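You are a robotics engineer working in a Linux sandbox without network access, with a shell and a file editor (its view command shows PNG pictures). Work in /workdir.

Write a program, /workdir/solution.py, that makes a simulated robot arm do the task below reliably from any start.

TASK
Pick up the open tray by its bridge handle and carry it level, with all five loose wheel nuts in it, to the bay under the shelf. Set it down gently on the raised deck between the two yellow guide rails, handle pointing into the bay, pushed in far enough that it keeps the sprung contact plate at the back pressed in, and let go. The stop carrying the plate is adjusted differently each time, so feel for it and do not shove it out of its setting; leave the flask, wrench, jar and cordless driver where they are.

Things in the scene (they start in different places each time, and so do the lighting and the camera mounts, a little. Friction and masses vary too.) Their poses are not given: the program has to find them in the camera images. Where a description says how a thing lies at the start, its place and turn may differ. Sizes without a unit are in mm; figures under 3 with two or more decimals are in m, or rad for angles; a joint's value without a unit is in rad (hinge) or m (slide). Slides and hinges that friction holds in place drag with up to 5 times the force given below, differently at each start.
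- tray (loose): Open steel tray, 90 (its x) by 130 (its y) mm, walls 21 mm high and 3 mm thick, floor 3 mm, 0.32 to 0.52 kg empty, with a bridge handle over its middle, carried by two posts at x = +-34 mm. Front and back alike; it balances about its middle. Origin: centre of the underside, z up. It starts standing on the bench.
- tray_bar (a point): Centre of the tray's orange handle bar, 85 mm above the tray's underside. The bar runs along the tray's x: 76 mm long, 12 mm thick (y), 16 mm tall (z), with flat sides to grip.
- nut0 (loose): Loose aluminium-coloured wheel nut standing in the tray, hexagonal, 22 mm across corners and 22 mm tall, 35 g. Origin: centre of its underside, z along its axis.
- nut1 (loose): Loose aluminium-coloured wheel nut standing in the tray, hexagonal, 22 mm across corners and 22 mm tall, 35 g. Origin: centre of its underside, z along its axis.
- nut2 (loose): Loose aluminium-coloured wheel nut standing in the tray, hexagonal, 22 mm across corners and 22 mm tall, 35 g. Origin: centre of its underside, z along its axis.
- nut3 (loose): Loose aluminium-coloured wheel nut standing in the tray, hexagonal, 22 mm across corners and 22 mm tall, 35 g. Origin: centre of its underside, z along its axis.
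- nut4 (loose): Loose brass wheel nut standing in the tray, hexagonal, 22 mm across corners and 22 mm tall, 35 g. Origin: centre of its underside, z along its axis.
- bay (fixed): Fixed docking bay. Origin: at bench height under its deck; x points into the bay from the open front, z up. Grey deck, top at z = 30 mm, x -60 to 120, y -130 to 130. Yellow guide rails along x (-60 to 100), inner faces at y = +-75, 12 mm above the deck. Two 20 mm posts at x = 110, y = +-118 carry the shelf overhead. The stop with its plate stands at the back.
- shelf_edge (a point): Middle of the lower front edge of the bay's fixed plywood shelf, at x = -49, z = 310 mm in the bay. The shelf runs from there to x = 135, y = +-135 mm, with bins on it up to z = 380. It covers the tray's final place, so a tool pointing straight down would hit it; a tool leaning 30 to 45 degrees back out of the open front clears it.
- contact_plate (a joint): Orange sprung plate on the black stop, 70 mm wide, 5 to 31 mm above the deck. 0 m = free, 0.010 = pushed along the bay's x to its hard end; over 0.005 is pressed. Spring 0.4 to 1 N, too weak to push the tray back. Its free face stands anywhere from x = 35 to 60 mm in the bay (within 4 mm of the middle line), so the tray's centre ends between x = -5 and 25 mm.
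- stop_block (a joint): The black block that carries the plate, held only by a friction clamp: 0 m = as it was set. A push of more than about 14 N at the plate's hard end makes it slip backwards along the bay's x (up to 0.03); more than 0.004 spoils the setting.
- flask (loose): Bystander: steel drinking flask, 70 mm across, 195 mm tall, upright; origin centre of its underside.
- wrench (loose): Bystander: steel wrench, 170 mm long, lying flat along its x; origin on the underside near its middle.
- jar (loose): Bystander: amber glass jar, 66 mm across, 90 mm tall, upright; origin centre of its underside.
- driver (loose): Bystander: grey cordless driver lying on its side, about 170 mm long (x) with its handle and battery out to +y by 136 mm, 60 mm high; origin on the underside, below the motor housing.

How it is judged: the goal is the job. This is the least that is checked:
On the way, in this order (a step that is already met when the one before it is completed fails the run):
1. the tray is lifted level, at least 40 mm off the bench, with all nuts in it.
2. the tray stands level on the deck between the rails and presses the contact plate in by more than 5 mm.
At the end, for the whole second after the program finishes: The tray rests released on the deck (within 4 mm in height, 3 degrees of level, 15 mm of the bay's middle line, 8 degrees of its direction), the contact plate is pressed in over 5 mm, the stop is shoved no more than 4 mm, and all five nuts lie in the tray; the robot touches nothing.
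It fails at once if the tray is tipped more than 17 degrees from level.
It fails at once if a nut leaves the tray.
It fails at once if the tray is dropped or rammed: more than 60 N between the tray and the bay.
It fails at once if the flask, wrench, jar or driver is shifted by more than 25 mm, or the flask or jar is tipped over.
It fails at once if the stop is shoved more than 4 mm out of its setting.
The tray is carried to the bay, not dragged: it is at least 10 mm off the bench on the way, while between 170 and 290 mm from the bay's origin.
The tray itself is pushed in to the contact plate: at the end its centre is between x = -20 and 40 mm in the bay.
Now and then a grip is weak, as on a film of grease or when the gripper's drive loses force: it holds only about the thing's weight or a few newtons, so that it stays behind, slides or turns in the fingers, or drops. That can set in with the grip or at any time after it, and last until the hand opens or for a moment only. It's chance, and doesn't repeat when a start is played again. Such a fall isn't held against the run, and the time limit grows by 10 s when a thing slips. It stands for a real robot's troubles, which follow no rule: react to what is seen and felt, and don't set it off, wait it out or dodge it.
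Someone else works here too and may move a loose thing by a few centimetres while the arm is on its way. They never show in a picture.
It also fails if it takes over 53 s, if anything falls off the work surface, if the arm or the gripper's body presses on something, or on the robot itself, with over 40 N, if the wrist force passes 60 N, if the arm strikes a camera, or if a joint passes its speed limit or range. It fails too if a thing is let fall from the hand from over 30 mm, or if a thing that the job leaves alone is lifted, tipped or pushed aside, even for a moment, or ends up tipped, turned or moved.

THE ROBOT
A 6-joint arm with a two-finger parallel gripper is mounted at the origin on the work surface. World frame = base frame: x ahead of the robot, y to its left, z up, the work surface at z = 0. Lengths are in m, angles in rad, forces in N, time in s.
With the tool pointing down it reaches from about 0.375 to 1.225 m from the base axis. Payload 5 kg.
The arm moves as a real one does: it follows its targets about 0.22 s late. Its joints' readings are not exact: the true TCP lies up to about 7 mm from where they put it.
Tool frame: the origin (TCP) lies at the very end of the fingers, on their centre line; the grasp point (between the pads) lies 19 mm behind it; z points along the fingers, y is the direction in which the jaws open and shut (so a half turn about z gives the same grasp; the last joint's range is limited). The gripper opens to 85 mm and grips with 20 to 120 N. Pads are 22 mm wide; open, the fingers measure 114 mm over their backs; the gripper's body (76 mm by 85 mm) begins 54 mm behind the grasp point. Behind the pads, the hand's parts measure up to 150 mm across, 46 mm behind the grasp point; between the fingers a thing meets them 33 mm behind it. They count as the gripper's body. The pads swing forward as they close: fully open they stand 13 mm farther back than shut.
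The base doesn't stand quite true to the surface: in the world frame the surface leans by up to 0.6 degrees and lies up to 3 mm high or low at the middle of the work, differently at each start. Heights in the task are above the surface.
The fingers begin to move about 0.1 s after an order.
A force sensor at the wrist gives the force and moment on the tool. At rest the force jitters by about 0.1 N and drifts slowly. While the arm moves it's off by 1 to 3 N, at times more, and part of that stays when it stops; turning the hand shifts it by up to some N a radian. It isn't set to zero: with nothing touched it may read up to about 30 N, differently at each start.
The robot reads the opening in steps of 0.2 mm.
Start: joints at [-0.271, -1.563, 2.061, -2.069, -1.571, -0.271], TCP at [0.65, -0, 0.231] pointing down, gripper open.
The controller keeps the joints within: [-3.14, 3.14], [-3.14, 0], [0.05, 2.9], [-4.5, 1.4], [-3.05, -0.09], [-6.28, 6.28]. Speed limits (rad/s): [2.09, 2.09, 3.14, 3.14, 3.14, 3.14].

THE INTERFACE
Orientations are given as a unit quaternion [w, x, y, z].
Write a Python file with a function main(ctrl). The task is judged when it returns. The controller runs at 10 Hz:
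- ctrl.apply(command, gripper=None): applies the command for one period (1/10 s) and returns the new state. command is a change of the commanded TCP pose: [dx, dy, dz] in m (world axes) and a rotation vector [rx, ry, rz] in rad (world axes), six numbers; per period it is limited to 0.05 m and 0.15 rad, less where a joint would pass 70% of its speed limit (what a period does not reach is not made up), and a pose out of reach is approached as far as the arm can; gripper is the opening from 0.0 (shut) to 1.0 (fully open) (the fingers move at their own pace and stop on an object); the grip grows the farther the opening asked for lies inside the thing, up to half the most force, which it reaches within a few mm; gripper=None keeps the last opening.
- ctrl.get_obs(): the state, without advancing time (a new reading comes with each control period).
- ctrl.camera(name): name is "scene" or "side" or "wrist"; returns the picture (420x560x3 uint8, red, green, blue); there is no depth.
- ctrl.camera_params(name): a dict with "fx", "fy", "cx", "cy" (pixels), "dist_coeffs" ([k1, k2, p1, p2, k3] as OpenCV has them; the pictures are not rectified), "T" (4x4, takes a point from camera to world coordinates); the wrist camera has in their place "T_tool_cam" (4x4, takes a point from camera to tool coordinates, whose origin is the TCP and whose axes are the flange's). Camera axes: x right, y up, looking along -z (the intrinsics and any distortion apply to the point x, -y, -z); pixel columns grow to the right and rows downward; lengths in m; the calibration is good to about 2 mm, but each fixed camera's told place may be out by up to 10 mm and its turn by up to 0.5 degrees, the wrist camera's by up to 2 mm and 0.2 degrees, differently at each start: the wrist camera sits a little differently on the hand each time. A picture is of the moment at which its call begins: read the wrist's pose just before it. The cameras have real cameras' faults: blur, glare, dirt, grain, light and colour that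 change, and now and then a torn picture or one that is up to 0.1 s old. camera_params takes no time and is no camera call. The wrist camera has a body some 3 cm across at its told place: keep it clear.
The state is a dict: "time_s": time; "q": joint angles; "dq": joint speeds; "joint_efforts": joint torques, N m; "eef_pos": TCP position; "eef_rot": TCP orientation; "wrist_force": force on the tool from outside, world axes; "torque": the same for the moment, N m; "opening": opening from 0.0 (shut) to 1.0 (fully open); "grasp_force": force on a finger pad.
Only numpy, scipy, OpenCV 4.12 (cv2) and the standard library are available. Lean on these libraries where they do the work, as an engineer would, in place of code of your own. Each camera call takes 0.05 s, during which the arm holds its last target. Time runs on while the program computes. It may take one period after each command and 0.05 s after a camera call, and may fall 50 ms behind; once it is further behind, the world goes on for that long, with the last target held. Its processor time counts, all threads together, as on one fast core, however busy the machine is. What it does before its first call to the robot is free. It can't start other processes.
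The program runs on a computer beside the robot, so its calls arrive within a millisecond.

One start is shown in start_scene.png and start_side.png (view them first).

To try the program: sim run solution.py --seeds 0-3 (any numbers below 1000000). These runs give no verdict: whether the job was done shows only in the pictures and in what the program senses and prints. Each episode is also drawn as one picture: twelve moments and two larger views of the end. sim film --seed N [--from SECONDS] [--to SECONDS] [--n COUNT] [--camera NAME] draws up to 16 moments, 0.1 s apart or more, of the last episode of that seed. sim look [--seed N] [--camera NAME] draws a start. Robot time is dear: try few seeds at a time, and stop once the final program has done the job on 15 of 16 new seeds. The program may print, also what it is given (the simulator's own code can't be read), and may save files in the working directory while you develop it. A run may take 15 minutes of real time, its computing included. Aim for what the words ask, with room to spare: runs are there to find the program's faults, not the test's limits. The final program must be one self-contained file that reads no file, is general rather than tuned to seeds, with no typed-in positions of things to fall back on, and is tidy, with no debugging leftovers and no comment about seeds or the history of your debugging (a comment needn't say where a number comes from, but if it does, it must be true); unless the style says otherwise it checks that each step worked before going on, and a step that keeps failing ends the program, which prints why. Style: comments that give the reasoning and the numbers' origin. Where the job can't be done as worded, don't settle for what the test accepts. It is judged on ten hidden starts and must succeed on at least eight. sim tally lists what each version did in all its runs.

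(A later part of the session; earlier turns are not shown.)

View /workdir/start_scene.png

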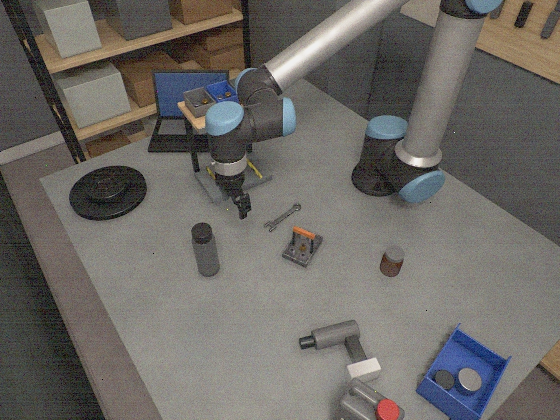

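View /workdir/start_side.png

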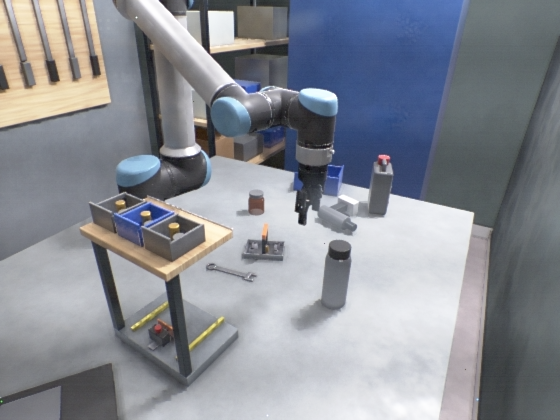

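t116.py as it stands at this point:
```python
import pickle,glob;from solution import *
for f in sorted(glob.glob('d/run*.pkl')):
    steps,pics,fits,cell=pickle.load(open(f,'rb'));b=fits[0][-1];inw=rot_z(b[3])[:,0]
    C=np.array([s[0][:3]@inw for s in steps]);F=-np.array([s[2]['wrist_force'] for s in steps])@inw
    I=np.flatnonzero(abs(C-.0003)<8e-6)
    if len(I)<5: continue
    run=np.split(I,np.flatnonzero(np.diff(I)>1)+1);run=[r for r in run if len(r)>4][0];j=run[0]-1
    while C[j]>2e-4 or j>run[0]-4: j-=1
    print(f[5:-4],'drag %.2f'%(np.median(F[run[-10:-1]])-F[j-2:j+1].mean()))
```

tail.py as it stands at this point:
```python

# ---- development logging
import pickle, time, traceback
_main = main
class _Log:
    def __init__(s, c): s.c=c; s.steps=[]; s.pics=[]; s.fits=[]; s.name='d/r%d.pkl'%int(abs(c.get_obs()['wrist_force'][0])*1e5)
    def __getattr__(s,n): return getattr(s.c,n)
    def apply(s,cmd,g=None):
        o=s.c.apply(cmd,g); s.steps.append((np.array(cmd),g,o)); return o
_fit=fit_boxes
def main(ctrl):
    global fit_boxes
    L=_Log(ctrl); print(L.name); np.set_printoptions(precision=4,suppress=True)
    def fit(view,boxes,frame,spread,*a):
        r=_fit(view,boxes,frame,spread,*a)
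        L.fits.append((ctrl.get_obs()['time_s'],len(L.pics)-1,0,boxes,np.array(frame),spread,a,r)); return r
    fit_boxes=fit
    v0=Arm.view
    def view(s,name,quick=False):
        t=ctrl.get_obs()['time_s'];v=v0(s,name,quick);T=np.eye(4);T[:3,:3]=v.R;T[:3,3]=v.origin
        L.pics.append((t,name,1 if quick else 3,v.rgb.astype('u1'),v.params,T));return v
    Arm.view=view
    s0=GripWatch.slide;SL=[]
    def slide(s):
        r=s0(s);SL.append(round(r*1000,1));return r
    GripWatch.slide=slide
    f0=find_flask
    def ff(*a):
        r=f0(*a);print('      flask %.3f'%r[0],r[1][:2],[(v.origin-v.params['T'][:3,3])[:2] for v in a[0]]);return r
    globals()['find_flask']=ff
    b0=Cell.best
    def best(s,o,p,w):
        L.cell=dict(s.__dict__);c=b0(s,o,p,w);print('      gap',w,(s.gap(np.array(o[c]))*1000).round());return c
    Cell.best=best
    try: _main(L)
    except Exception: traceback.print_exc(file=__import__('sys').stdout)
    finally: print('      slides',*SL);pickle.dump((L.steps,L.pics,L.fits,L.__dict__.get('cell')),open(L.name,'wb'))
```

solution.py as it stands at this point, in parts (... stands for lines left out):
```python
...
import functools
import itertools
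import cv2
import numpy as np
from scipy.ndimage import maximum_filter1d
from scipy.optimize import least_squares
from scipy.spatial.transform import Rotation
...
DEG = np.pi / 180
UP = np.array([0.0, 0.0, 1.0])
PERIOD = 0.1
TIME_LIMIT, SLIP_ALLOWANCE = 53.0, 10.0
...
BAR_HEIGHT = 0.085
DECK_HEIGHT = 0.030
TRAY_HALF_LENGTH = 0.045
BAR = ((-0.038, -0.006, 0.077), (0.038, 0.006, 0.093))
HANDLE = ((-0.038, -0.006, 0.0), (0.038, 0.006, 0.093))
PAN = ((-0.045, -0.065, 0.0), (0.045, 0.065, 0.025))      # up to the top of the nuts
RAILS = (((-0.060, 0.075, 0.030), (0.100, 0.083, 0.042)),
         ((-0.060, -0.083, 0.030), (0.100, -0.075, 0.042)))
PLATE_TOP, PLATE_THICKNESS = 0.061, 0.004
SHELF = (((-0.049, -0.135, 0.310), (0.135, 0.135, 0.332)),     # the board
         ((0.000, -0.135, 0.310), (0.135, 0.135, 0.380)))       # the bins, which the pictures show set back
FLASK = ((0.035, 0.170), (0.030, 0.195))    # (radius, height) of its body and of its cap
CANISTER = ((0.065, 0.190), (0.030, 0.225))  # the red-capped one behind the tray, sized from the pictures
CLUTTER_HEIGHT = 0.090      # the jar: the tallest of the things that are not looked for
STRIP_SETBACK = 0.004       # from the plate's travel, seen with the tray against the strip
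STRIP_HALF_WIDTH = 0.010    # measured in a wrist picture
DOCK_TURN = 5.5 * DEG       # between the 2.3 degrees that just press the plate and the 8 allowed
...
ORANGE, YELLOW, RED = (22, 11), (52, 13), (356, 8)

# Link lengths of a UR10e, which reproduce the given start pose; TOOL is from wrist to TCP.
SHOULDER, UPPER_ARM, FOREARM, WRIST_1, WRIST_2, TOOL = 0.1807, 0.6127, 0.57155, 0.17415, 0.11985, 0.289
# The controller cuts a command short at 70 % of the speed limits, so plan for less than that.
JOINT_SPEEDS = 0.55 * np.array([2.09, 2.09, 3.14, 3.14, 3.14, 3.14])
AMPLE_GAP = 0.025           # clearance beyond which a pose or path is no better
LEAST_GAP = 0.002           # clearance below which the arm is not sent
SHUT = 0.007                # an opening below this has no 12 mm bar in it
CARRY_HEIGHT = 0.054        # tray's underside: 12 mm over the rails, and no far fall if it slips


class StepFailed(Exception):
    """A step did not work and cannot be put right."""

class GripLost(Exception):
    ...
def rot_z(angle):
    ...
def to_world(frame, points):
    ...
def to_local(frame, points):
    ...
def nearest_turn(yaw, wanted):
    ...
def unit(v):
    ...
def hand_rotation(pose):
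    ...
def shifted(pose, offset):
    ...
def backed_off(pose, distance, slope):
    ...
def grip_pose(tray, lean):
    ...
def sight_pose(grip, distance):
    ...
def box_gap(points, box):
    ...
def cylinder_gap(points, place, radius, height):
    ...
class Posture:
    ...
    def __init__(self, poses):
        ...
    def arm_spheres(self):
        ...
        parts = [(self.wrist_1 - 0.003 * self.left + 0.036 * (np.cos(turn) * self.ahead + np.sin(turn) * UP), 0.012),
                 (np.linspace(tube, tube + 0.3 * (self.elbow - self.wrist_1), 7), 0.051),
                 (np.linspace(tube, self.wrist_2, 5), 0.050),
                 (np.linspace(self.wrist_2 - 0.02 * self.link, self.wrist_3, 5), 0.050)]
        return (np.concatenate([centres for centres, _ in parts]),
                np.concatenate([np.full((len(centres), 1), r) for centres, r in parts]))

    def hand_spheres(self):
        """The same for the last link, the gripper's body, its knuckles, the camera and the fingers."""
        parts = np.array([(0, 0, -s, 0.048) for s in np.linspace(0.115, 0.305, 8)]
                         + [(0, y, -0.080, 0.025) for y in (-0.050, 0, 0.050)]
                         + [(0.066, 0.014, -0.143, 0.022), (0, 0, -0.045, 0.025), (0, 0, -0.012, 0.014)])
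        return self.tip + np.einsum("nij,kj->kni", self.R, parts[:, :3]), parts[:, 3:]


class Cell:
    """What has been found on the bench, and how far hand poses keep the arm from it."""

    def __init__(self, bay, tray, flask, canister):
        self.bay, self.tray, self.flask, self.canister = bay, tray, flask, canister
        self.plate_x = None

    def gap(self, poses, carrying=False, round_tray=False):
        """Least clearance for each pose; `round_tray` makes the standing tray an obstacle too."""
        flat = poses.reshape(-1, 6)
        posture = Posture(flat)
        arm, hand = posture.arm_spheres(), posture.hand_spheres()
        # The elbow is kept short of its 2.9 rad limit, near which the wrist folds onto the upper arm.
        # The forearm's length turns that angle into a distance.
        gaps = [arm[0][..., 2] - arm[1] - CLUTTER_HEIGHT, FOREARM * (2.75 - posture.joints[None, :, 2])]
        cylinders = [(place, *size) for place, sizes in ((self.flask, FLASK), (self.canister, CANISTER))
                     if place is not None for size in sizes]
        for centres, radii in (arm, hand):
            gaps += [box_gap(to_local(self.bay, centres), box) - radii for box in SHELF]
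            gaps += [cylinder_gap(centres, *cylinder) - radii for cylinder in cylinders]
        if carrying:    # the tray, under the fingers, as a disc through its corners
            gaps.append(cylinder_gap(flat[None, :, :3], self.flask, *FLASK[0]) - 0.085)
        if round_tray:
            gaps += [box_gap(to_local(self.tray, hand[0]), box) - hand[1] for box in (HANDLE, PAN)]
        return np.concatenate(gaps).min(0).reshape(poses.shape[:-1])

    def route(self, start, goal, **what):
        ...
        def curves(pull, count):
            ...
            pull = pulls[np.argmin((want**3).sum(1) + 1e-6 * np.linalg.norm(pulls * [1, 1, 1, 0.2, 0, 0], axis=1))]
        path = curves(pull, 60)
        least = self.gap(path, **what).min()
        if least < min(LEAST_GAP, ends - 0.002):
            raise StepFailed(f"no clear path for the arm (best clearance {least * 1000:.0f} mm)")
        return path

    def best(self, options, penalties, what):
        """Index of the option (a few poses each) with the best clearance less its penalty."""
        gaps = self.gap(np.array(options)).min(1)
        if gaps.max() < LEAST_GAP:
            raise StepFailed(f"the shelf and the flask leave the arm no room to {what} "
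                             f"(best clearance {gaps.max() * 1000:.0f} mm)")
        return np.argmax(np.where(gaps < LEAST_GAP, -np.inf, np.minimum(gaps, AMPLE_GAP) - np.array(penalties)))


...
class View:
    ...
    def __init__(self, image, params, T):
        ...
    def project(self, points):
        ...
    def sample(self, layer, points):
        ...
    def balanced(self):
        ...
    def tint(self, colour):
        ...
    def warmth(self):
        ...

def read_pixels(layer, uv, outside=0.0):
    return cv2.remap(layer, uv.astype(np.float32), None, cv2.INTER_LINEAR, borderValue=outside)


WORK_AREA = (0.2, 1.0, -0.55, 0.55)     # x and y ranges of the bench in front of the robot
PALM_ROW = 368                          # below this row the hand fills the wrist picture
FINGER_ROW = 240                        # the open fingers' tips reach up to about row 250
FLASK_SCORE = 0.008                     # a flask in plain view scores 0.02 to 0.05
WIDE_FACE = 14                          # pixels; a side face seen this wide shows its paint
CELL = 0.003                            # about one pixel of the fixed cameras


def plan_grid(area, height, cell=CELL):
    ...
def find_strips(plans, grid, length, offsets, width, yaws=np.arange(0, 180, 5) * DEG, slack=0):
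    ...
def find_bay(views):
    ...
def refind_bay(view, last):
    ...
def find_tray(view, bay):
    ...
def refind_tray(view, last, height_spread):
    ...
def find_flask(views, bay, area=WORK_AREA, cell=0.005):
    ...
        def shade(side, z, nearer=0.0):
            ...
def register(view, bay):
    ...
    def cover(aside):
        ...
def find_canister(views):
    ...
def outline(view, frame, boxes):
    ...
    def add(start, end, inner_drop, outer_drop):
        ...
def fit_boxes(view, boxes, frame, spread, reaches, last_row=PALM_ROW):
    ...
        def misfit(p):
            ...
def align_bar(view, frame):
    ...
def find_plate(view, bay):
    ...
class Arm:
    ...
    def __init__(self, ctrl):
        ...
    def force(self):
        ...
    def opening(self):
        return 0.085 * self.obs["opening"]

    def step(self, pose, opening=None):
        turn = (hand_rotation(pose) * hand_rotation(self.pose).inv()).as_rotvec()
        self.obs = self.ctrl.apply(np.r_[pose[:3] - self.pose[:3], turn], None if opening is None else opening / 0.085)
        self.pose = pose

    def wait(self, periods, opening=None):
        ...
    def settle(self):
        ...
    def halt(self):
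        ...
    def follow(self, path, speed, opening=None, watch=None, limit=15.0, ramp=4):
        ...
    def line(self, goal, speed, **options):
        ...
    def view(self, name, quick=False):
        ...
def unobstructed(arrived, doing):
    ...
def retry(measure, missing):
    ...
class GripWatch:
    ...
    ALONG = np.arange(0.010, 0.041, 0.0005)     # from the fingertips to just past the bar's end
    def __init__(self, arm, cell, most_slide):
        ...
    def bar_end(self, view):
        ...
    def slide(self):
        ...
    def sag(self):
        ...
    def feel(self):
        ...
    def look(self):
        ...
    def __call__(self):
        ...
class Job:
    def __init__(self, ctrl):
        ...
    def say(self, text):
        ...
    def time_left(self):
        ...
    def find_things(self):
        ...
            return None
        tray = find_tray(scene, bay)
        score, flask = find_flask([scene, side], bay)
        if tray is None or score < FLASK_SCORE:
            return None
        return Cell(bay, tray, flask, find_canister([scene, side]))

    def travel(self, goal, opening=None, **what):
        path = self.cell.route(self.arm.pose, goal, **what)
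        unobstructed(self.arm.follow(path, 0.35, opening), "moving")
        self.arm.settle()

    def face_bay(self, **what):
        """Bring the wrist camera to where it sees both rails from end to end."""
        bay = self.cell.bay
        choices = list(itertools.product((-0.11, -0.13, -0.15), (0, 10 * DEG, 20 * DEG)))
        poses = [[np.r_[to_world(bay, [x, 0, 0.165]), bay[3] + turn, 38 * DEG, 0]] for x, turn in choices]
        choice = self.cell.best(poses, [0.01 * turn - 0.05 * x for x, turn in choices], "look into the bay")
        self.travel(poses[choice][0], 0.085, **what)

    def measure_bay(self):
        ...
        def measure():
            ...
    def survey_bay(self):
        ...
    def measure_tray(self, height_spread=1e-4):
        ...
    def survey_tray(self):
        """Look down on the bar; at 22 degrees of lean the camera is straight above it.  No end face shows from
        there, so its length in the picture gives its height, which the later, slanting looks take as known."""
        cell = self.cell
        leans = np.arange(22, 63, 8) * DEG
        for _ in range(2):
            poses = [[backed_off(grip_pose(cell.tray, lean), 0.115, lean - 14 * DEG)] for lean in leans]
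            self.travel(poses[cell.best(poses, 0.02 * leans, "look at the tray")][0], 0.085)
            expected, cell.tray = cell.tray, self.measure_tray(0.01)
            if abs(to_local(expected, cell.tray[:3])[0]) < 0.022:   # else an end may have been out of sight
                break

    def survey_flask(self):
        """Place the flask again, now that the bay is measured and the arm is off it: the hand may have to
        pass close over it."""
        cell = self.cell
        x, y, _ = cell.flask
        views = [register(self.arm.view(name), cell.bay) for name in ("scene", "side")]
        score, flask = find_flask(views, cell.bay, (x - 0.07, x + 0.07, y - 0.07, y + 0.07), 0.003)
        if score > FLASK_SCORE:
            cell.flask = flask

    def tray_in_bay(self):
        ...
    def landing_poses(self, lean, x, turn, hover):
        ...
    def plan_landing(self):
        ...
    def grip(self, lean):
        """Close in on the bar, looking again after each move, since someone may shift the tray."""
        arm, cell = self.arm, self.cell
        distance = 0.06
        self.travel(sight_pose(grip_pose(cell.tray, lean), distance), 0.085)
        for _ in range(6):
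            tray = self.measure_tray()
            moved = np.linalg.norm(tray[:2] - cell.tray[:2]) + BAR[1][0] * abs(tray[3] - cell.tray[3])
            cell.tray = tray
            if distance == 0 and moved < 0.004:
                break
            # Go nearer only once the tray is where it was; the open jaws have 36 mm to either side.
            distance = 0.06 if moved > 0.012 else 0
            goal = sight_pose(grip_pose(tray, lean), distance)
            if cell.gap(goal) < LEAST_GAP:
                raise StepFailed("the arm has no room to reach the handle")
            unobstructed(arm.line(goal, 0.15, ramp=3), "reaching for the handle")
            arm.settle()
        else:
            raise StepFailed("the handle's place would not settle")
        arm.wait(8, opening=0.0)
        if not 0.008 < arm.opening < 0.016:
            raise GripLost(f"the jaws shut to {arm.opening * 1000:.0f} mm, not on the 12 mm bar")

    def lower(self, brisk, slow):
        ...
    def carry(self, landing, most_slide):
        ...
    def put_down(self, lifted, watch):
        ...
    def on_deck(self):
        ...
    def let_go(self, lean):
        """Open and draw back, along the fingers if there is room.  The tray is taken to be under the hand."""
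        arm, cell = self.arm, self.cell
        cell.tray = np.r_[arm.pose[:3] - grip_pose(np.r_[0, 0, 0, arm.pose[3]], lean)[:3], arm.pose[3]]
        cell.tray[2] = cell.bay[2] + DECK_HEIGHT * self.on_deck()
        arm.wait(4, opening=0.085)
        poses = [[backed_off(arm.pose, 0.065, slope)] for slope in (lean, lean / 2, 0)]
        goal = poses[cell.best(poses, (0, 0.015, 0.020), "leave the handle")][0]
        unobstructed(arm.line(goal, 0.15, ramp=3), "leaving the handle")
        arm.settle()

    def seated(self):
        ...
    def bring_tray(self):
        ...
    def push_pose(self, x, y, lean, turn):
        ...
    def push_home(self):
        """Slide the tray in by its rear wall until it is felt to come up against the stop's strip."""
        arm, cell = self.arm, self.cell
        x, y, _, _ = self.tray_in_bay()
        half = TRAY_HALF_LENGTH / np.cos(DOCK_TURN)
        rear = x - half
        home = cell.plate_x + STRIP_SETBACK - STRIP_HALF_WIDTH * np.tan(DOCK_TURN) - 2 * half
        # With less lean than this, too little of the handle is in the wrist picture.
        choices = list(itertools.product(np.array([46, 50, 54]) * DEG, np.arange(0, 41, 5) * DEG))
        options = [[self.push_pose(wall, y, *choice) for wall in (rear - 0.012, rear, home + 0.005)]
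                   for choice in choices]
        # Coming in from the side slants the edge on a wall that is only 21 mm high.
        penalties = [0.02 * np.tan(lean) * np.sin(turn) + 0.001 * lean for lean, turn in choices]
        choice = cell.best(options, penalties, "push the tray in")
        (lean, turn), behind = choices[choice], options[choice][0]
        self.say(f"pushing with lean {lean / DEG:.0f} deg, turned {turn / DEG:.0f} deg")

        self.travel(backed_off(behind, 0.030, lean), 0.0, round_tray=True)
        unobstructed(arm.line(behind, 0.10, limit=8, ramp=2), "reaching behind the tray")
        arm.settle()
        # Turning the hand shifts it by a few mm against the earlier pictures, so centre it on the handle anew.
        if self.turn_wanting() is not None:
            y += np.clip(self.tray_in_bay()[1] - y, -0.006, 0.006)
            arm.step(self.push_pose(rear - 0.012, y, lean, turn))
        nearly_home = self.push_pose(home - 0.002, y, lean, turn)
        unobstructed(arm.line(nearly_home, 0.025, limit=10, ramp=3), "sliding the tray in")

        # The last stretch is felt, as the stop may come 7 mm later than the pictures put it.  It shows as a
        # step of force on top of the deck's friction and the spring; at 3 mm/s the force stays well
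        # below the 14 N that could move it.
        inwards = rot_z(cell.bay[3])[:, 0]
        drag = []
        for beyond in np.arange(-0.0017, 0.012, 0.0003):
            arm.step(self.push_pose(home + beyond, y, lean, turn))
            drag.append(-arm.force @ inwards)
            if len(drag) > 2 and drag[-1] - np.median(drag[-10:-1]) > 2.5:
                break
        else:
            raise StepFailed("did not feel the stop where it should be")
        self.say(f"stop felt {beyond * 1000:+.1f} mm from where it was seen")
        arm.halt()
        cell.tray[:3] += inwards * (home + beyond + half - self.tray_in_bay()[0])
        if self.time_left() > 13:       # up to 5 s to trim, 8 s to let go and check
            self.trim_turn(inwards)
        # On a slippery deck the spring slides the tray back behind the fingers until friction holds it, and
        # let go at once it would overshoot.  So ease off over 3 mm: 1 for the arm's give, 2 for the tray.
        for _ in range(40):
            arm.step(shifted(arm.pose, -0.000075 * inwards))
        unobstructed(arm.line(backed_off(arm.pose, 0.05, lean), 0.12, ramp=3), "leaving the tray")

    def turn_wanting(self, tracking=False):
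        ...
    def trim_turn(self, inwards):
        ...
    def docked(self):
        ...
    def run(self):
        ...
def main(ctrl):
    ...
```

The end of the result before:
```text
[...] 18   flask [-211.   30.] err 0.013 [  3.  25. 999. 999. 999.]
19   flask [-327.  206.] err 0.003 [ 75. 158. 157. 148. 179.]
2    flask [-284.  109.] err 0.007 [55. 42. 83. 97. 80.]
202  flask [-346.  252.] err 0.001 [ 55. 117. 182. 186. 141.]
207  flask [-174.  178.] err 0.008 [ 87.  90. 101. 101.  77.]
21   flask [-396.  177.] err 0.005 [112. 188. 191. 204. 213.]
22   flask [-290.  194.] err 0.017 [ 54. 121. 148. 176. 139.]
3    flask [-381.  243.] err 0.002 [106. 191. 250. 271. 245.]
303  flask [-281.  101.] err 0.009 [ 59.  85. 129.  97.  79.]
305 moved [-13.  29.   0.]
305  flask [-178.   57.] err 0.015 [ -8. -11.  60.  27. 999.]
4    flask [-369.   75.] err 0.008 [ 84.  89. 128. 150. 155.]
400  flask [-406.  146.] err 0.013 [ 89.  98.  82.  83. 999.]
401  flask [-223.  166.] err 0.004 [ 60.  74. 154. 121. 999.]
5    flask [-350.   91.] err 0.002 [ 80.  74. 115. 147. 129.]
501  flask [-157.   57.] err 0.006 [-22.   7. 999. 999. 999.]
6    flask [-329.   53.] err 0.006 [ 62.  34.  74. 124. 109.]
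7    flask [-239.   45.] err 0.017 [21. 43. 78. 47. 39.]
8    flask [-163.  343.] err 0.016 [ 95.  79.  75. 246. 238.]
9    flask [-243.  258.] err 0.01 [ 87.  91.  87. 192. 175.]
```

```bash
cd /workdir && cp solution.py v119.py && python3 - <<'EOF'
s=open('solution.py').read()
def rep(a,b):
    global s
    assert s.count(a)==1,(s.count(a),a)
    s=s.replace(a,b)
rep('''    def hand_spheres(self):
        """The same for the last link, the gripper's body, its knuckles, the camera and the fingers."""
''','''    def hand_spheres(self, shut):
        """The same for the last link, the gripper's body, its knuckles, the camera and the fingers.  Open,
        these stand 13 mm back and measure 114 mm across at the pads and 150 mm behind them."""
        spread = [] if shut else [(0, side * y, z, r) for side in (-1, 1) for y, z, r in
                                  ((0.050, -0.024, 0.015), (0.052, -0.045, 0.018), (0.053, -0.065, 0.022))]
''')
rep("(0, 0, -0.045, 0.025), (0, 0, -0.012, 0.014)])","(0, 0, -0.045, 0.025), (0, 0, -0.012, 0.014)] + spread)")
rep("        self.plate_x = None\n","        self.plate_x = None\n        self.flask_doubt = 0.012    # the fixed cameras' usual error, until they are checked against the bay\n")
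rep("def gap(self, poses, carrying=False, round_tray=False):","def gap(self, poses, shut=False, carrying=False, round_tray=False):")
rep("posture.hand_spheres()","posture.hand_spheres(shut or carrying)")
rep("""        cylinders = [(place, *size) for place, sizes in ((self.flask, FLASK), (self.canister, CANISTER))
                     if place is not None for size in sizes]
""","""        cylinders = [(self.flask, radius + self.flask_doubt, height) for radius, height in FLASK]
        if self.canister is not None:
            cylinders += [(self.canister, *size) for size in CANISTER]
""")
rep("def best(self, options, penalties, what):","def best(self, options, penalties, what, shut=False):")
rep("gaps = self.gap(np.array(options)).min(1)","gaps = self.gap(np.array(options), shut).min(1)")
rep('''    def travel(self, goal, opening=None, **what):
        path = self.cell.route(self.arm.pose, goal, **what)
        unobstructed(self.arm.follow(path, 0.35, opening), "moving")
        self.arm.settle()
''','''    def travel(self, goal, shut, **what):
        """Go to `goal` and have the fingers shut or open there.  They change on the way, unless open ones
        would come near something; then the whole way is gone with them shut."""
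        arm, cell = self.arm, self.cell
        opening, changing = (0.0 if shut else OPEN), shut != (arm.opening < SHUT)
        path = cell.route(arm.pose, goal, shut=shut or changing, **what)
        cramped = changing and cell.gap(path).min() < min(AMPLE_GAP, cell.gap(path, shut=True).min())
        if cramped and shut:
            arm.wait(7, 0.0)
        unobstructed(arm.follow(path, 0.35, 0.0 if cramped else opening), "moving")
        if cramped and not shut:
            arm.wait(7, OPEN)
        arm.settle()
''')
rep('''where it sees both rails from end to end."""''','''where it sees both rails from end to end.  The flask may stand close
        by, so the fingers are shut."""''')
rep('''        choice = self.cell.best(poses, [0.01 * turn - 0.05 * x for x, turn in choices], "look into the bay")
        self.travel(poses[choice][0], 0.085, **what)
''','''        choice = self.cell.best(poses, [0.01 * turn - 0.05 * x for x, turn in choices], "look into the bay", shut=True)
        self.travel(poses[choice][0], shut=True, **what)
''')
rep('''"look at the tray")][0], 0.085)''','''"look at the tray")][0], shut=False)''')
rep("distance), 0.085)","distance), shut=False)")
rep('''"push the tray in")''','''"push the tray in", shut=True)''')
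rep("lean), 0.0, round_tray=True)","lean), shut=True, round_tray=True)")
rep("            cell.flask = flask\n","            cell.flask, cell.flask_doubt = flask, 0.0\n")
rep("return 0.085 * self.obs","return OPEN * self.obs")
rep("opening / 0.085)","opening / OPEN)")
rep("opening=0.085)","opening=OPEN)")
rep("SHUT = 0.007 ","OPEN = 0.085                # the widest opening\nSHUT = 0.007 ")
rep("# the open fingers' tips reach up to about row 250","# the fingertips reach up to about row 250")
open('solution.py','w').write(s)
EOF
sed -i 's/def best(s,o,p,w):/def best(s,o,p,w,**k):/; s/c=b0(s,o,p,w);/c=b0(s,o,p,w,**k);/; s/s.gap(np.array(o\[c\]))/s.gap(np.array(o[c]),**k)/' tail.py
awk 'length>120{print FNR": "length}' solution.py; grep -n "0\.085" solution.py
cat > t119.py <<'EOF'
import pickle,glob,sys;import solution as S,v119;from solution import *
np.set_printoptions(precision=0,suppress=True,linewidth=220)
class FA:
    def __init__(s,true): s.pose=np.array([.65,0,.2313,0,0,0]);s.opening=.085;s.true=true;s.log=[];s.w=0
    def wait(s,n,o=None): s.opening=o;s.w+=1
    def settle(s): pass
    def follow(s,p,v,o=None):
        o=s.opening if o is None else o
        g0=s.true.gap(p,shut=s.opening<SHUT);g1=s.true.gap(p,shut=o<SHUT)
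        s.log.append(min(g1.min(),g0[:20].min())*1e3);s.pose=p[-1];s.opening=o;return True
def plan(M,bay,tray,fl,b0,f0):
    true=Cell(bay,tray,fl,None);true.flask_doubt=0
    j=M.Job.__new__(M.Job);j.arm=a=FA(true);j.cell=c=M.Cell(b0,tray,f0,None);c.plate_x=.06;msg=''
    try:
        j.face_bay();c.bay=bay;j.measure_tray=lambda *k:tray;j.survey_tray();c.flask=fl;c.flask_doubt=0
        L=j.plan_landing();g=grip_pose(tray,L[0]);j.travel(sight_pose(g,.06),**(dict(shut=False) if M is S else dict(opening=.085)))
        o,d,b=j.landing_poses(*L);a.log.append(true.gap(c.route(shifted(g,.054*UP),o,carrying=True),carrying=True).min()*1e3);a.log.append(true.gap(np.array([g,d,b])).min()*1e3)
        a.pose=b;c.tray=true.tray=np.r_[to_world(bay,[L[1],0,.03]),bay[3]+L[2]];j.say=lambda t:None
        class Done(Exception):pass
        def line(*k,**kw): raise Done
        a.line=line
        try:j.push_home()
        except Done:pass
        a.pose=backed_off(shifted(backed_off(a.pose,-.03,a.pose[4]),rot_z(bay[3])@[.05,0,0]),.05,a.pose[4]);c.tray=np.r_[to_world(bay,[.015,0,.03]),bay[3]+DOCK_TURN];j.face_bay(round_tray=True)
        msg='lean %.0f x %.0f'%(L[0]/DEG,L[1]*1e3)
    except M.StepFailed as e: msg='STOP '+str(e)[-55:]
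    return np.array(a.log),a.w,msg
if len(sys.argv)<2:
  for f in sorted(glob.glob('d/run*.pkl')):
    steps,pics,fits,cd=pickle.load(open(f,'rb'))
    if len(fits)<4 and '501' not in f and '18' not in f or '103' in f: continue
    V=[View(*p[3:5],np.array(p[4]['T'])) for p in pics[:2]];b=find_bay(V);f0=find_flask(V,b)[1];fl=cd['flask']
    if '305' in f: fl=find_flask([register(v,fits[0][-1]) for v in V],fits[0][-1])[1]
    r=[plan(M,fits[0][-1],fits[1][-1].copy(),fl,b,f0) for M in (v119,S)]
    print(f[5:-4].ljust(4),'old',*r[0],'| new',*r[1])
else:
  rng=np.random.default_rng(1);R={v119:[],S:[]}
  while len(R[S])<int(sys.argv[1]):
    bay=np.array([rng.uniform(.42,.67),rng.uniform(-.33,-.12),0,rng.uniform(-113,-85)*DEG]);fl=np.array([rng.uniform(.69,.81),rng.uniform(-.02,.09),0])
    tray=np.array([rng.uniform(.42,.64),rng.uniform(.06,.29),0,rng.uniform(-115,-65)*DEG])
    if to_local(bay,fl)[0]>-.155 or np.linalg.norm(tray[:2]-fl[:2])<.15 or to_local(bay,tray[:3])[0]>-.28: continue
    b0=bay+rng.normal(size=4)*[.006,.006,0,.03];f0=fl+rng.normal(size=3)*[.008,.008,0]
    for M in R: R[M].append(plan(M,bay,tray.copy(),fl,b0,f0))
  from collections import Counter
  for M,L in R.items():
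    m=np.array([l.min(initial=99) for l,_,_ in L]);ok=np.array(['STOP' not in x for _,_,x in L])
    print(M.__name__,'touch',(m<0).sum(),'<8mm',(m<8).sum(),'stops',(~ok).sum(),'good',(ok&(m>0)).sum(),'waits',sum(w>0 for _,w,_ in L),Counter(x.split('(')[0][-25:] for _,_,x in L if 'STOP' in x))
EOF
python3 t119.py; python3 t119.py 400
```

```text
37:BAR_HEIGHT = 0.085
64:OPEN = 0.085                # the widest opening
209:            gaps.append(cylinder_gap(flat[None, :, :3], self.flask, *FLASK[0]) - 0.085)
0    old [ 24.  40. 135.  17.  20.  20.  29.] 0 lean 62 x -42 | new [ 24.  40. 135.  17.  20.  20.  29.] 0 lean 62 x -42
1    old [ 76.  78. 175.  29.  49.  66.  70.] 0 lean 52 x -22 | new [ 76.  78. 175.  29.  49.  66.  70.] 0 lean 52 x -22
10   old [ 45.  36. 111.  26.  29.  28.  36.] 0 lean 60 x -42 | new [ 45.  42. 111.  26.  29.  28.  36.] 1 lean 60 x -42
11   old [ 46.  46. 133.  29.  36.  68.  45.] 0 lean 60 x -22 | new [ 46.  46. 133.  29.  36.  68.  45.] 0 lean 60 x -22
110  old [ 18.  19. 151.  17.  13.  13.   4.] 0 lean 58 x -22 | new [ 18.  48. 151.  17.  13.  13.  25.] 2 lean 58 x -22
115  old [ 16.  14. 179.  25.  25.  25.  17.] 0 lean 50 x -22 | new [ 29.  29. 179.  25.  25.  25.  26.] 2 lean 50 x -22
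12   old [ 41.  41. 142.  30.  41.  25.  38.] 0 lean 60 x -22 | new [ 41.  41. 142.  30.  41.  25.  38.] 0 lean 60 x -22
13   old [ 41.  44. 132.  26.  32.  27.  31.] 0 lean 62 x -22 | new [ 41.  44. 132.  26.  32.  27.  31.] 0 lean 62 x -22
14   old [ 78.  78. 175.  29.  49.  66.  71.] 0 lean 52 x -22 | new [ 78.  78. 175.  29.  49.  66.  71.] 0 lean 52 x -22
15   old [ 47.  51. 111.  28.  29.  68.  30.] 0 lean 66 x -32 | new [ 47.  51. 111.  28.  29.  68.  30.] 0 lean 66 x -32
16   old [ 39.  44. 153.  25.  34.  66.  47.] 0 lean 58 x -22 | new [ 39.  44. 153.  25.  34.  66.  47.] 0 lean 58 x -22
17   old [ 61.  78. 179.  29.  49.  66.  71.] 0 lean 52 x -22 | new [ 61.  78. 179.  29.  49.  66.  71.] 0 lean 52 x -22
18   old [-6. 10.] 0 STOP rm no room to set the tray down (best clearance -12 mm) | new [-6. 11.] 1 STOP rm no room to set the tray down (best clearance -12 mm)
19   old [ 31.  44. 111.  28.  29.  54.  36.] 0 lean 66 x -42 | new [ 31.  44. 111.  28.  29.  54.  36.] 0 lean 66 x -42
2    old [ 39.  42. 110.  24.  25.  58.  26.] 0 lean 66 x -32 | new [ 39.  42. 110.  24.  25.  58.  26.] 0 lean 66 x -32
202  old [ 49.  76. 173.  29.  49.  62.  65.] 0 lean 52 x -22 | new [ 49.  76. 173.  29.  49.  62.  65.] 0 lean 52 x -22
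207  old [ 17.  47. 109.  27.  36.  68.  45.] 0 lean 60 x -22 | new [ 17.  47. 109.  27.  36.  68.  45.] 0 lean 60 x -22
21   old [ 45.  45. 142.  27.  35.  67.  44.] 0 lean 60 x -22 | new [ 45.  45. 142.  27.  35.  67.  44.] 0 lean 60 x -22
22   old [ 49.  82. 166.  29.  49.  66.  70.] 0 lean 52 x -22 | new [ 49.  82. 166.  29.  49.  66.  70.] 0 lean 52 x -22
3    old [ 77.  77. 172.  29.  49.  66.  71.] 0 lean 52 x -22 | new [ 77.  77. 172.  29.  49.  66.  71.] 0 lean 52 x -22
303  old [ 44.  44. 136.  27.  36.  26.  45.] 0 lean 60 x -22 | new [ 44.  44. 136.  27.  36.  26.  45.] 0 lean 60 x -22
305  old [ -8. -11.] 0 STOP arm no room to set the tray down (best clearance -2 mm) | new [8. 8.] 2 STOP arm no room to set the tray down (best clearance -2 mm)
4    old [ 42.  42. 131.  26.  33.  34.  43.] 0 lean 62 x -22 | new [ 42.  42. 131.  26.  33.  34.  43.] 0 lean 62 x -22
400  old [73. 73. 87. 29. 49. 66. 67.] 0 lean 52 x -22 | new [73. 73. 87. 29. 49. 66. 67.] 0 lean 52 x -22
401  old [ 61.  75. 177.  29.  49.  56.  70.] 0 lean 52 x -22 | new [ 61.  75. 177.  29.  49.  56.  70.] 0 lean 52 x -22
5    old [ 45.  45. 133.  31.  43.  59.  43.] 0 lean 58 x -22 | new [ 45.  45. 133.  31.  43.  59.  43.] 0 lean 58 x -22
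501  old [-22. -22.] 0 STOP arm no room to set the tray down (best clearance -5 mm) | new [4. 8.] 2 STOP rm no room to set the tray down (best clearance -10 mm)
6    old [ 47.  36. 109.  25.  37.  23.  39.] 0 lean 58 x -22 | new [ 47.  36. 109.  25.  37.  23.  39.] 0 lean 58 x -22
7    old [ 22.  34. 177.  16.  14.  15.  31.] 0 lean 52 x -42 | new [ 32.  35. 177.  16.  14.  15.  31.] 1 lean 52 x -42
8    old [39. 66. 83. 29. 28. 35. 26.] 0 lean 52 x -22 | new [39. 66. 83. 29. 28. 35. 26.] 0 lean 52 x -22
9    old [65. 82. 94. 29. 49. 66. 67.] 0 lean 52 x -22 | new [65. 82. 94. 29. 49. 66. 67.] 0 lean 52 x -22
v119 touch 2 <8mm 12 stops 2 good 397 waits 0 Counter({'oom to set the tray down ': 2})
solution touch 0 <8mm 8 stops 2 good 398 waits 46 Counter({'oom to set the tray down ': 1, 'oom to look into the bay ': 1})
```

```bash
cd /workdir && cat > t120.py <<'EOF'
import pickle;from solution import *
np.set_printoptions(precision=0,suppress=True,linewidth=220)
for sd in (18,305,501,110,207):
    steps,pics,fits,cd=pickle.load(open(f'd/run{sd}.pkl','rb'));bay=fits[0][-1]
    V=[View(*p[3:5],np.array(p[4]['T'])) for p in pics[:2]];b=find_bay(V);f0=find_flask(V,b)[1];fl=find_flask([register(v,bay) for v in V],bay)[1]
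    c=Cell(b,None,f0,None);tf=Cell(bay+[0,0,9,0],None,fl,None);ts=Cell(bay,None,fl+5,None);tf.flask_doubt=0;s=np.array([.65,0,.2313,0,0,0])
    for ys,turns in(((0,),(0,10,20)),((0,-.035),(0,10,20)),((0,-.035),(0,10,20,30))):
        ch=list(itertools.product((-.11,-.13,-.15),ys,np.array(turns)*DEG));P=[[np.r_[to_world(b,[x,y,.165]),b[3]+t,38*DEG,0]] for x,y,t in ch]
        k=c.best(P,[.01*t-.05*x-.1*y for x,y,t in ch],'',shut=True);p=c.route(s,P[k][0],shut=True)
        print(sd,np.array(ch[k])*[1e3,1e3,1/DEG],'plan',c.gap(p,True)[[0,-1]]*1e3,'flask',tf.gap(p,True)[::10].tolist() and np.r_[tf.gap(p,True).min(),tf.gap(p,True)[-1]]*1e3,'shelf',np.r_[ts.gap(p,True).min(),ts.gap(p,True).argmin()/1e3,ts.gap(p,True)[-1]]*1e3)
EOF
python3 t120.py
```

```text
18 [-110.    0.    0.] plan [-13.  11.] flask [12. 12.] shelf [-6.  0. 48.]
18 [-110.    0.    0.] plan [-13.  11.] flask [12. 12.] shelf [-6.  0. 48.]
18 [-110.    0.    0.] plan [-13.  11.] flask [12. 12.] shelf [-6.  0. 48.]
305 [-110.    0.    0.] plan [50.  8.] flask [8. 8.] shelf [42. 12. 53.]
305 [-110.  -35.   20.] plan [50. 17.] flask [24. 24.] shelf [40. 15. 62.]
305 [-110.  -35.   30.] plan [50. 23.] flask [33. 33.] shelf [39. 17. 62.]
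501 [-110.    0.   20.] plan [12.  8.] flask [8. 8.] shelf [ 4.  4. 28.]
501 [-150.  -35.   20.] plan [12. 25.] flask [37. 37.] shelf [ 5.  0. 68.]
501 [-150.  -35.   20.] plan [12. 25.] flask [37. 37.] shelf [ 5.  0. 68.]
110 [-150.    0.   20.] plan [16. 31.] flask [53. 53.] shelf [18.  0. 67.]
110 [-110.  -35.    0.] plan [16. 32.] flask [48. 48.] shelf [18.  0. 47.]
110 [-110.  -35.    0.] plan [16. 32.] flask [48. 48.] shelf [18.  0. 47.]
207 [-110.    0.    0.] plan [18. 51.] flask [86. 96.] shelf [17.  0. 47.]
207 [-110.    0.    0.] plan [18. 51.] flask [86. 96.] shelf [17.  0. 47.]
207 [-110.    0.    0.] plan [18. 51.] flask [86. 96.] shelf [17.  0. 47.]
```

```bash
cd /workdir && python3 - <<'EOF'
s=open('solution.py').read()
i=s.index("        choices = list(itertools.product((-0.11, -0.13, -0.15)");j=s.index("        self.travel(poses[choice][0], shut=True, **what)")
s=s[:i]+'''        choices = list(itertools.product((-0.11, -0.13, -0.15), (0, -0.035), (0, 10 * DEG, 20 * DEG)))
        poses = [[np.r_[to_world(bay, [x, y, 0.165]), bay[3] + turn, 38 * DEG, 0]] for x, y, turn in choices]
        penalties = [0.01 * turn - 0.05 * x - 0.1 * y for x, y, turn in choices]
        choice = self.cell.best(poses, penalties, "look into the bay", shut=True)
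'''+s[j:]
s=s.replace("""        if carrying:    # the tray, under the fingers, as a disc through its corners
""","""        if carrying:    # the tray, under the fingers, as a disc a little beyond its corners
""")
open('solution.py','w').write(s)
EOF
python3 t119.py 300; sed -n 1,20p solution.py; sed -n '/^class GripWatch/,/def survey_tray/p' solution.py; sed -n '/def push_home/,$p' solution.py
```

```bash
cd /workdir && md5sum solution.py; for s in 305 501 110; do sim run solution.py --seeds $s | sed 's/(forces smoothed[^)]*)//' | grep -v "^1 run\|printed"; done | tee fin14.txt; sim tally | tail -1
```

```text
v119 touch 1 <8mm 7 stops 2 good 298 waits 0 Counter({'oom to set the tray down ': 2})
solution touch 0 <8mm 5 stops 2 good 298 waits 33 Counter({'oom to set the tray down ': 2})
"""Carry the tray of wheel nuts to the bay and push it home against the contact plate.

Two things about the cell shape the method.

The forearm's end stands some 200 mm to the side of the wrist.  With the bay turned across the arm
it reaches the shelf long before the tool does, so the hand cannot always hold the handle all the
way in.  The tray is therefore set down on the front of the deck, between the rails, and then slid
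home with the fingertips.  A sphere model of the arm chooses each lean and path so as to clear the
shelf and the flask.

The stop sits on a metal strip that ends about 4 mm behind the plate's free face, so a tray lying
flat and square on the deck meets the strip before the plate counts as pressed.  The strip is 20 mm
wide and the plate 70 mm, so the tray is docked turned by 5.5 degrees: it still lies flat and clear
of the rails, and presses the plate's end in by 4 + 25 tan 5.5 = 6.4 mm.

Lengths are in m, angles in rad, forces in N.  A hand pose is (x, y, z, heading, lean, spin): the
TCP, the direction in which the fingers point over the bench, their angle from the vertical, and
the turn about the fingers (0 = jaws level, camera on top).
"""
import functools
class GripWatch:
    """Notices the tray slipping.  The jaws shut once the bar has left them; before that, a bar that
    slides down or tips forward draws its front end back in the wrist picture."""

    ALONG = np.arange(0.010, 0.041, 0.0005)     # from the fingertips to just past the bar's end

    def __init__(self, arm, cell, most_slide):
        self.arm, self.cell, self.most_slide, self.ticks = arm, cell, most_slide, itertools.count()
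        view = arm.view("wrist")
        top = np.array([[(x, y, BAR[1][2]) for y in np.linspace(-0.003, 0.003, 7)] for x in self.ALONG])
        self.pixels = view.project(to_world(cell.tray, top))
        self.end, self.slid = self.bar_end(view), 0.0

    def bar_end(self, view):
        """The farthest sharp edge, if there is paint before it and none beyond.  Otherwise glare or the
        background hides the end, which is no sign of a slip, so it is taken to be in its place."""
        colours = read_pixels(view.balanced, self.pixels).mean(1)
        painted = colours[:, 0] - colours[:, 2] > 0.15 * (colours[:, 0] + 30)
        step = np.pad(np.linalg.norm(colours[:-2] - colours[2:], axis=1), 1)
        edges = np.flatnonzero((step > 10) & (step == maximum_filter1d(step, 9)))
        if len(edges) and painted[max(edges[-1] - 4, 0)] and not painted[edges[-1] + 4:].any():
            return min(self.ALONG[edges[-1]], BAR[1][0])
        return BAR[1][0]

    def slide(self):
        return self.end - self.bar_end(self.arm.view("wrist", quick=True))

    def sag(self):
        """How much lower the tray hangs; the camera sees the bar's end 19 degrees off the tool's axis."""
        return min(max(self.slid, self.slide()) / np.tan(self.arm.pose[4] - 19 * DEG), 0.025)

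    def feel(self):
        if self.arm.opening < SHUT:
            raise GripLost("the tray left the fingers")

    def look(self):
        self.feel()
        if self.slide() > self.most_slide and (slid := self.slide()) > self.most_slide:     # one may be torn
            self.slid = slid
            raise GripLost("the tray slid in the fingers")

    def __call__(self):
        self.feel()
        # Over the deck's edge there is no place to put the tray down, so there it is carried on.
        if next(self.ticks) % 3 == 2 and to_local(self.cell.bay, self.arm.pose[:3])[0] < -0.135:
            self.look()


# ---------------------------------------------------------------- the job

class Job:
    def __init__(self, ctrl):
        self.arm = Arm(ctrl)
        self.deadline = TIME_LIMIT
        self.cell = retry(self.find_things, "the bay, the tray and the flask")

    def say(self, text):
        print(f"{self.arm.obs['time_s']:5.1f} s  {text}")

    def time_left(self):
        return self.deadline - self.arm.obs["time_s"]

    def find_things(self):
        scene, side = self.arm.view("scene"), self.arm.view("side")
        bay = find_bay([scene, side])
        if bay is None:
            return None
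        tray = find_tray(scene, bay)
        score, flask = find_flask([scene, side], bay)
        if tray is None or score < FLASK_SCORE:
            return None
        return Cell(bay, tray, flask, find_canister([scene, side]))

    def travel(self, goal, shut, **what):
        """Go to `goal` and have the fingers shut or open there.  They change on the way, unless open ones
        would come near something; then the whole way is gone with them shut."""
        arm, cell = self.arm, self.cell
        opening, changing = (0.0 if shut else OPEN), shut != (arm.opening < SHUT)
        path = cell.route(arm.pose, goal, shut=shut or changing, **what)
        cramped = changing and cell.gap(path).min() < min(AMPLE_GAP, cell.gap(path, shut=True).min())
        if cramped and shut:
            arm.wait(7, 0.0)
        unobstructed(arm.follow(path, 0.35, 0.0 if cramped else opening), "moving")
        if cramped and not shut:
            arm.wait(7, OPEN)
        arm.settle()

    def face_bay(self, **what):
        """Bring the wrist camera to where it sees both rails from end to end.  The flask may stand close
        by, so the fingers are shut."""
        bay = self.cell.bay
        choices = list(itertools.product((-0.11, -0.13, -0.15), (0, -0.035), (0, 10 * DEG, 20 * DEG)))
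        poses = [[np.r_[to_world(bay, [x, y, 0.165]), bay[3] + turn, 38 * DEG, 0]] for x, y, turn in choices]
        penalties = [0.01 * turn - 0.05 * x - 0.1 * y for x, y, turn in choices]
        choice = self.cell.best(poses, penalties, "look into the bay", shut=True)
        self.travel(poses[choice][0], shut=True, **what)

    def measure_bay(self):
        """(bay frame, plate's x, picture).  The fixed cameras and the joints each err by several mm;
        measured from the hand, close to where it will work, most of that drops out."""
        def measure():
            view = self.arm.view("wrist")
            bay = refind_bay(view, self.cell.bay)
            plate_x = None if bay is None else find_plate(view, bay)
            return None if plate_x is None else (bay, plate_x, view)

        return retry(measure, "the rails and the plate from the wrist")

    def survey_bay(self):
        cell = self.cell
        self.face_bay()
        cell.bay, cell.plate_x, _ = self.measure_bay()
        cell.tray[2] = cell.bay[2]
        if not 0.030 < cell.plate_x < 0.065:
            raise StepFailed(f"the plate was seen at x = {cell.plate_x * 1000:.0f} mm, outside its range")
        self.say(f"bay measured, plate at x = {cell.plate_x * 1000:.1f} mm")

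    def measure_tray(self, height_spread=1e-4):
        return retry(lambda: refind_tray(self.arm.view("wrist"), self.cell.tray, height_spread),
                     "the handle from the wrist")

    def survey_tray(self):
    def push_home(self):
        """Slide the tray in by its rear wall until it is felt to come up against the stop's strip."""
        arm, cell = self.arm, self.cell
        x, y, _, _ = self.tray_in_bay()
        half = TRAY_HALF_LENGTH / np.cos(DOCK_TURN)
        rear = x - half
        home = cell.plate_x + STRIP_SETBACK - STRIP_HALF_WIDTH * np.tan(DOCK_TURN) - 2 * half
        # With less lean than this, too little of the handle is in the wrist picture.
        choices = list(itertools.product(np.array([46, 50, 54]) * DEG, np.arange(0, 41, 5) * DEG))
        options = [[self.push_pose(wall, y, *choice) for wall in (rear - 0.012, rear, home + 0.005)]
                   for choice in choices]
        # Coming in from the side slants the edge on a wall that is only 21 mm high.
        penalties = [0.02 * np.tan(lean) * np.sin(turn) + 0.001 * lean for lean, turn in choices]
        choice = cell.best(options, penalties, "push the tray in", shut=True)
        (lean, turn), behind = choices[choice], options[choice][0]
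        self.say(f"pushing with lean {lean / DEG:.0f} deg, turned {turn / DEG:.0f} deg")

        self.travel(backed_off(behind, 0.030, lean), shut=True, round_tray=True)
        unobstructed(arm.line(behind, 0.10, limit=8, ramp=2), "reaching behind the tray")
        arm.settle()
        # Turning the hand shifts it by a few mm against the earlier pictures, so centre it on the handle anew.
        if self.turn_wanting() is not None:
            y += np.clip(self.tray_in_bay()[1] - y, -0.006, 0.006)
            arm.step(self.push_pose(rear - 0.012, y, lean, turn))
        nearly_home = self.push_pose(home - 0.002, y, lean, turn)
        unobstructed(arm.line(nearly_home, 0.025, limit=10, ramp=3), "sliding the tray in")

        # The last stretch is felt, as the stop may come 7 mm later than the pictures put it.  It shows as a
        # step of force on top of the deck's friction and the spring; at 3 mm/s the force stays well
        # below the 14 N that could move it.
        inwards = rot_z(cell.bay[3])[:, 0]
        drag = []
        for beyond in np.arange(-0.0017, 0.012, 0.0003):
            arm.step(self.push_pose(home + beyond, y, lean, turn))
            drag.append(-arm.force @ inwards)
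            if len(drag) > 2 and drag[-1] - np.median(drag[-10:-1]) > 2.5:
                break
        else:
            raise StepFailed("did not feel the stop where it should be")
        self.say(f"stop felt {beyond * 1000:+.1f} mm from where it was seen")
        arm.halt()
        cell.tray[:3] += inwards * (home + beyond + half - self.tray_in_bay()[0])
        if self.time_left() > 13:       # up to 5 s to trim, 8 s to let go and check
            self.trim_turn(inwards)
        # On a slippery deck the spring slides the tray back behind the fingers until friction holds it, and
        # let go at once it would overshoot.  So ease off over 3 mm: 1 for the arm's give, 2 for the tray.
        for _ in range(40):
            arm.step(shifted(arm.pose, -0.000075 * inwards))
        unobstructed(arm.line(backed_off(arm.pose, 0.05, lean), 0.12, ramp=3), "leaving the tray")

    def turn_wanting(self, tracking=False):
        """How far the tray is short of the docking turn, seen from the pushing hand, or None.
        While `tracking`, it has hardly moved since the last look."""
        cell = self.cell
        view = self.arm.view("wrist", quick=tracking)
        rough = cell.tray if tracking else align_bar(view, cell.tray)
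        tray = fit_boxes(view, [BAR], rough, (0.002, 0.002, 0.002, 0.05), (8, 4))
        if tray is None or np.linalg.norm(tray[:3] - rough[:3]) > 0.008:
            return None
        cell.tray = tray
        return DOCK_TURN - self.tray_in_bay()[3]

    def trim_turn(self, inwards):
        """Sliding can change the tray's turn by a degree or two.  Pressing the rear wall 32 mm to one side of
        the strip's corner swings the tray about that corner, 0.3 degrees a step, while the camera watches.
        The strip takes that force, not the stop."""
        arm, cell = self.arm, self.cell
        wanting = self.turn_wanting()
        if wanting is None or abs(wanting) < 0.8 * DEG:
            return
        self.say(f"trimming the tray's turn by {wanting / DEG:+.1f} deg")
        sense = np.sign(wanting)
        arm.step(shifted(arm.pose, -0.003 * inwards))
        along_wall = rot_z(cell.tray[3])[:, 1] * (-STRIP_HALF_WIDTH - 0.032 * sense)
        unobstructed(arm.line(shifted(arm.pose, along_wall), 0.08, ramp=2), "moving along the tray")
        arm.settle()
        free = arm.force
        # The gap just made, 1.5 mm of give in the arm, and the swing itself.
        limit = arm.pose[:3] @ inwards + 0.003 + 0.0015 + 0.032 * abs(wanting)
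        while arm.pose[:3] @ inwards < limit and (push := (free - arm.force) @ inwards) < 10:
            touching = push > 1.0
            wanting = self.turn_wanting(tracking=True) if touching else None
            if wanting is not None and sense * wanting < 0.3 * DEG:     # the arm runs on by about a step
                break
            arm.step(shifted(arm.pose, (0.00015 if touching else 0.0003) * inwards))
        arm.halt()

    def docked(self):
        """Look from clear of the tray: is the plate in by more than 5 mm, with the tray well placed?"""
        cell = self.cell
        self.face_bay(round_tray=True)
        bay, plate_x, view = self.measure_bay()
        cell.tray[2] = bay[2] + DECK_HEIGHT
        tray = refind_tray(view, cell.tray, 1e-4)
        cell.tray = self.measure_tray() if tray is None else tray
        pressed, y, turn = plate_x - cell.plate_x, to_local(bay, cell.tray[:3])[1], cell.tray[3] - bay[3]
        self.say(f"plate pressed {pressed * 1000:.1f} mm, tray {y * 1000:+.1f} mm off the middle, "
                 f"turned {turn / DEG:.1f} deg")
        return pressed > 0.0052 and abs(y) < 0.010 and abs(turn) < 7.5 * DEG

    def run(self):
        self.survey_bay()
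        self.survey_tray()
        self.survey_flask()
        self.bring_tray()
        self.push_home()
        if self.docked():
            return
        if self.time_left() > 16:       # a second push and look take up to 15 s
            self.push_home()
            if self.docked():
                return
        raise StepFailed("the tray does not stand properly against the pressed plate")


def main(ctrl):
    try:
        Job(ctrl).run()
        print("done: the tray is docked")
    except StepFailed as reason:
        print(f"stopped: {reason}")
```

```text
98381a4091a6ad0f3d735f19ffa0d9d5  solution.py
seed 305: ran (7.97 s, 0.88 s of it while the program computed)
  peaks : {'wrist_N': 1.2, 'joint_speed': 0.39}
      3.9 s  bay measured, plate at x = 38.2 mm
    stopped: the shelf and the flask leave the arm no room to set the tray down (best clearance -1 mm)
seed 305 drawn, picture: /workdir/pics/film_133_305.png
seed 501: ran (7.84 s, 0.84 s of it while the program computed)
  peaks : {'wrist_N': 1.06, 'joint_speed': 0.43}
      3.9 s  bay measured, plate at x = 40.2 mm
    stopped: the shelf and the flask leave the arm no room to set the tray down (best clearance -11 mm)
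seed 501 drawn, picture: /workdir/pics/film_134_501.png
seed 110: ran (40.77 s, 0.82 s of it while the program computed)
  peaks : {'wrist_N': 7.65, 'joint_speed': 0.48}
      3.3 s  bay measured, plate at x = 37.8 mm
      5.4 s  lean 58 deg, landing at x = -22 mm, turned 8.0 deg
     12.6 s  tray lifted, 6.8 N
     19.5 s  tray set down, +0.1 mm from the expected height
     21.1 s  pushing with lean 46 deg, turned 20 deg
     28.3 s  stop felt +6.1 mm from where it was seen
     28.4 s  trimming the tray's turn by -2.7 deg
     39.3 s  plate pressed 6.6 mm, tray -2.2 mm off the middle, turned 4.1 deg
    done: the tray is docked
seed 110 drawn, picture: /workdir/pics/film_135_110.png
version 32, solution.py as it stands: 3 runs, on seeds 110,305,501; peak wrist force 8 N, highest fall 0 mm, largest shift of a thing to be left alone 0 mm
```

```bash
cd /workdir && sim run solution.py --seeds 600-605 | sed 's/(forces smoothed[^)]*)//' | grep -v "printed\|drawn" | tee fin15.txt; sim tally | tail -1
```

```text
seed 600: ran (21.79 s, 0.89 s of it while the program computed)
  peaks : {'wrist_N': 6.39, 'joint_speed': 0.35}
      3.3 s  bay measured, plate at x = 37.3 mm
      5.8 s  lean 44 deg, landing at x = -32 mm, turned 5.5 deg
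     11.5 s  tray lifted, 7.9 N
     18.7 s  tray set down, -0.4 mm from the expected height
    stopped: the shelf and the flask leave the arm no room to push the tray in (best clearance -4 mm)
seed 601: ran (39.84 s, 0.89 s of it while the program computed)
  peaks : {'wrist_N': 8.84, 'joint_speed': 0.44}
      3.4 s  bay measured, plate at x = 42.9 mm
      5.7 s  lean 52 deg, landing at x = -22 mm, turned 5.5 deg
     12.0 s  tray lifted, 7.9 N
     19.5 s  tray set down, -0.5 mm from the expected height
     21.1 s  pushing with lean 46 deg, turned 0 deg
     28.1 s  stop felt +4.0 mm from where it was seen
     28.2 s  trimming the tray's turn by +2.4 deg
     38.4 s  plate pressed 7.0 mm, tray -1.3 mm off the middle, turned 5.3 deg
    done: the tray is docked
seed 602: ran (39.57 s, 0.87 s of it while the program computed)
  peaks : {'wrist_N': 9.73, 'joint_speed': 0.5}
      3.4 s  bay measured, plate at x = 50.7 mm
      5.3 s  lean 62 deg, landing at x = -22 mm, turned 5.5 deg
     11.2 s  tray lifted, 6.7 N
     18.1 s  tray set down, -0.8 mm from the expected height
     19.7 s  pushing with lean 50 deg, turned 0 deg
     27.7 s  stop felt +5.8 mm from where it was seen
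     27.8 s  trimming the tray's turn by +1.3 deg
     38.1 s  plate pressed 6.4 mm, tray +0.4 mm off the middle, turned 5.1 deg
    done: the tray is docked
seed 603: ran (35.95 s, 0.8 s of it while the program computed)
  peaks : {'wrist_N': 7.35, 'joint_speed': 0.44}
      3.4 s  bay measured, plate at x = 40.9 mm
      5.5 s  lean 56 deg, landing at x = -22 mm, turned 5.5 deg
     11.3 s  tray lifted, 7.2 N
     18.1 s  tray set down, +0.1 mm from the expected height
     19.8 s  pushing with lean 46 deg, turned 0 deg
     27.4 s  stop felt +6.4 mm from where it was seen
     34.5 s  plate pressed 6.6 mm, tray -0.5 mm off the middle, turned 4.9 deg
    done: the tray is docked
seed 604: ran (36.18 s, 0.88 s of it while the program computed)
  peaks : {'wrist_N': 7.61, 'joint_speed': 0.43}
      3.5 s  bay measured, plate at x = 60.4 mm
      5.5 s  lean 54 deg, landing at x = -22 mm, turned 5.5 deg
     11.8 s  tray lifted, 7.4 N
     18.5 s  tray set down, +0.4 mm from the expected height
     20.1 s  pushing with lean 46 deg, turned 0 deg
     27.7 s  stop felt +3.7 mm from where it was seen
     34.7 s  plate pressed 6.2 mm, tray -0.9 mm off the middle, turned 5.1 deg
    done: the tray is docked
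seed 605: ran (61.88 s, 0.88 s of it while the program computed)
  peaks : {'wrist_N': 8.68, 'joint_speed': 0.49}
      3.5 s  bay measured, plate at x = 53.0 mm
      5.2 s  lean 60 deg, landing at x = -22 mm, turned 5.5 deg
     16.3 s  the tray slid in the fingers
     19.3 s  lean 60 deg, landing at x = -22 mm, turned 5.5 deg
     28.9 s  the tray slid in the fingers
     31.9 s  lean 60 deg, landing at x = -22 mm, turned 5.5 deg
     38.4 s  tray lifted, 5.7 N
     44.3 s  tray set down, -0.2 mm from the expected height
     45.9 s  pushing with lean 50 deg, turned 0 deg
     53.5 s  stop felt +4.6 mm from where it was seen
     60.4 s  plate pressed 4.9 mm, tray -0.1 mm off the middle, turned 3.1 deg
    stopped: the tray does not stand properly against the pressed plate
6 run
version 32, solution.py as it stands: 9 runs, on seeds 110,305,501,600-605; peak wrist force 10 N, highest fall 0 mm, largest shift of a thing to be left alone 0 mm
```

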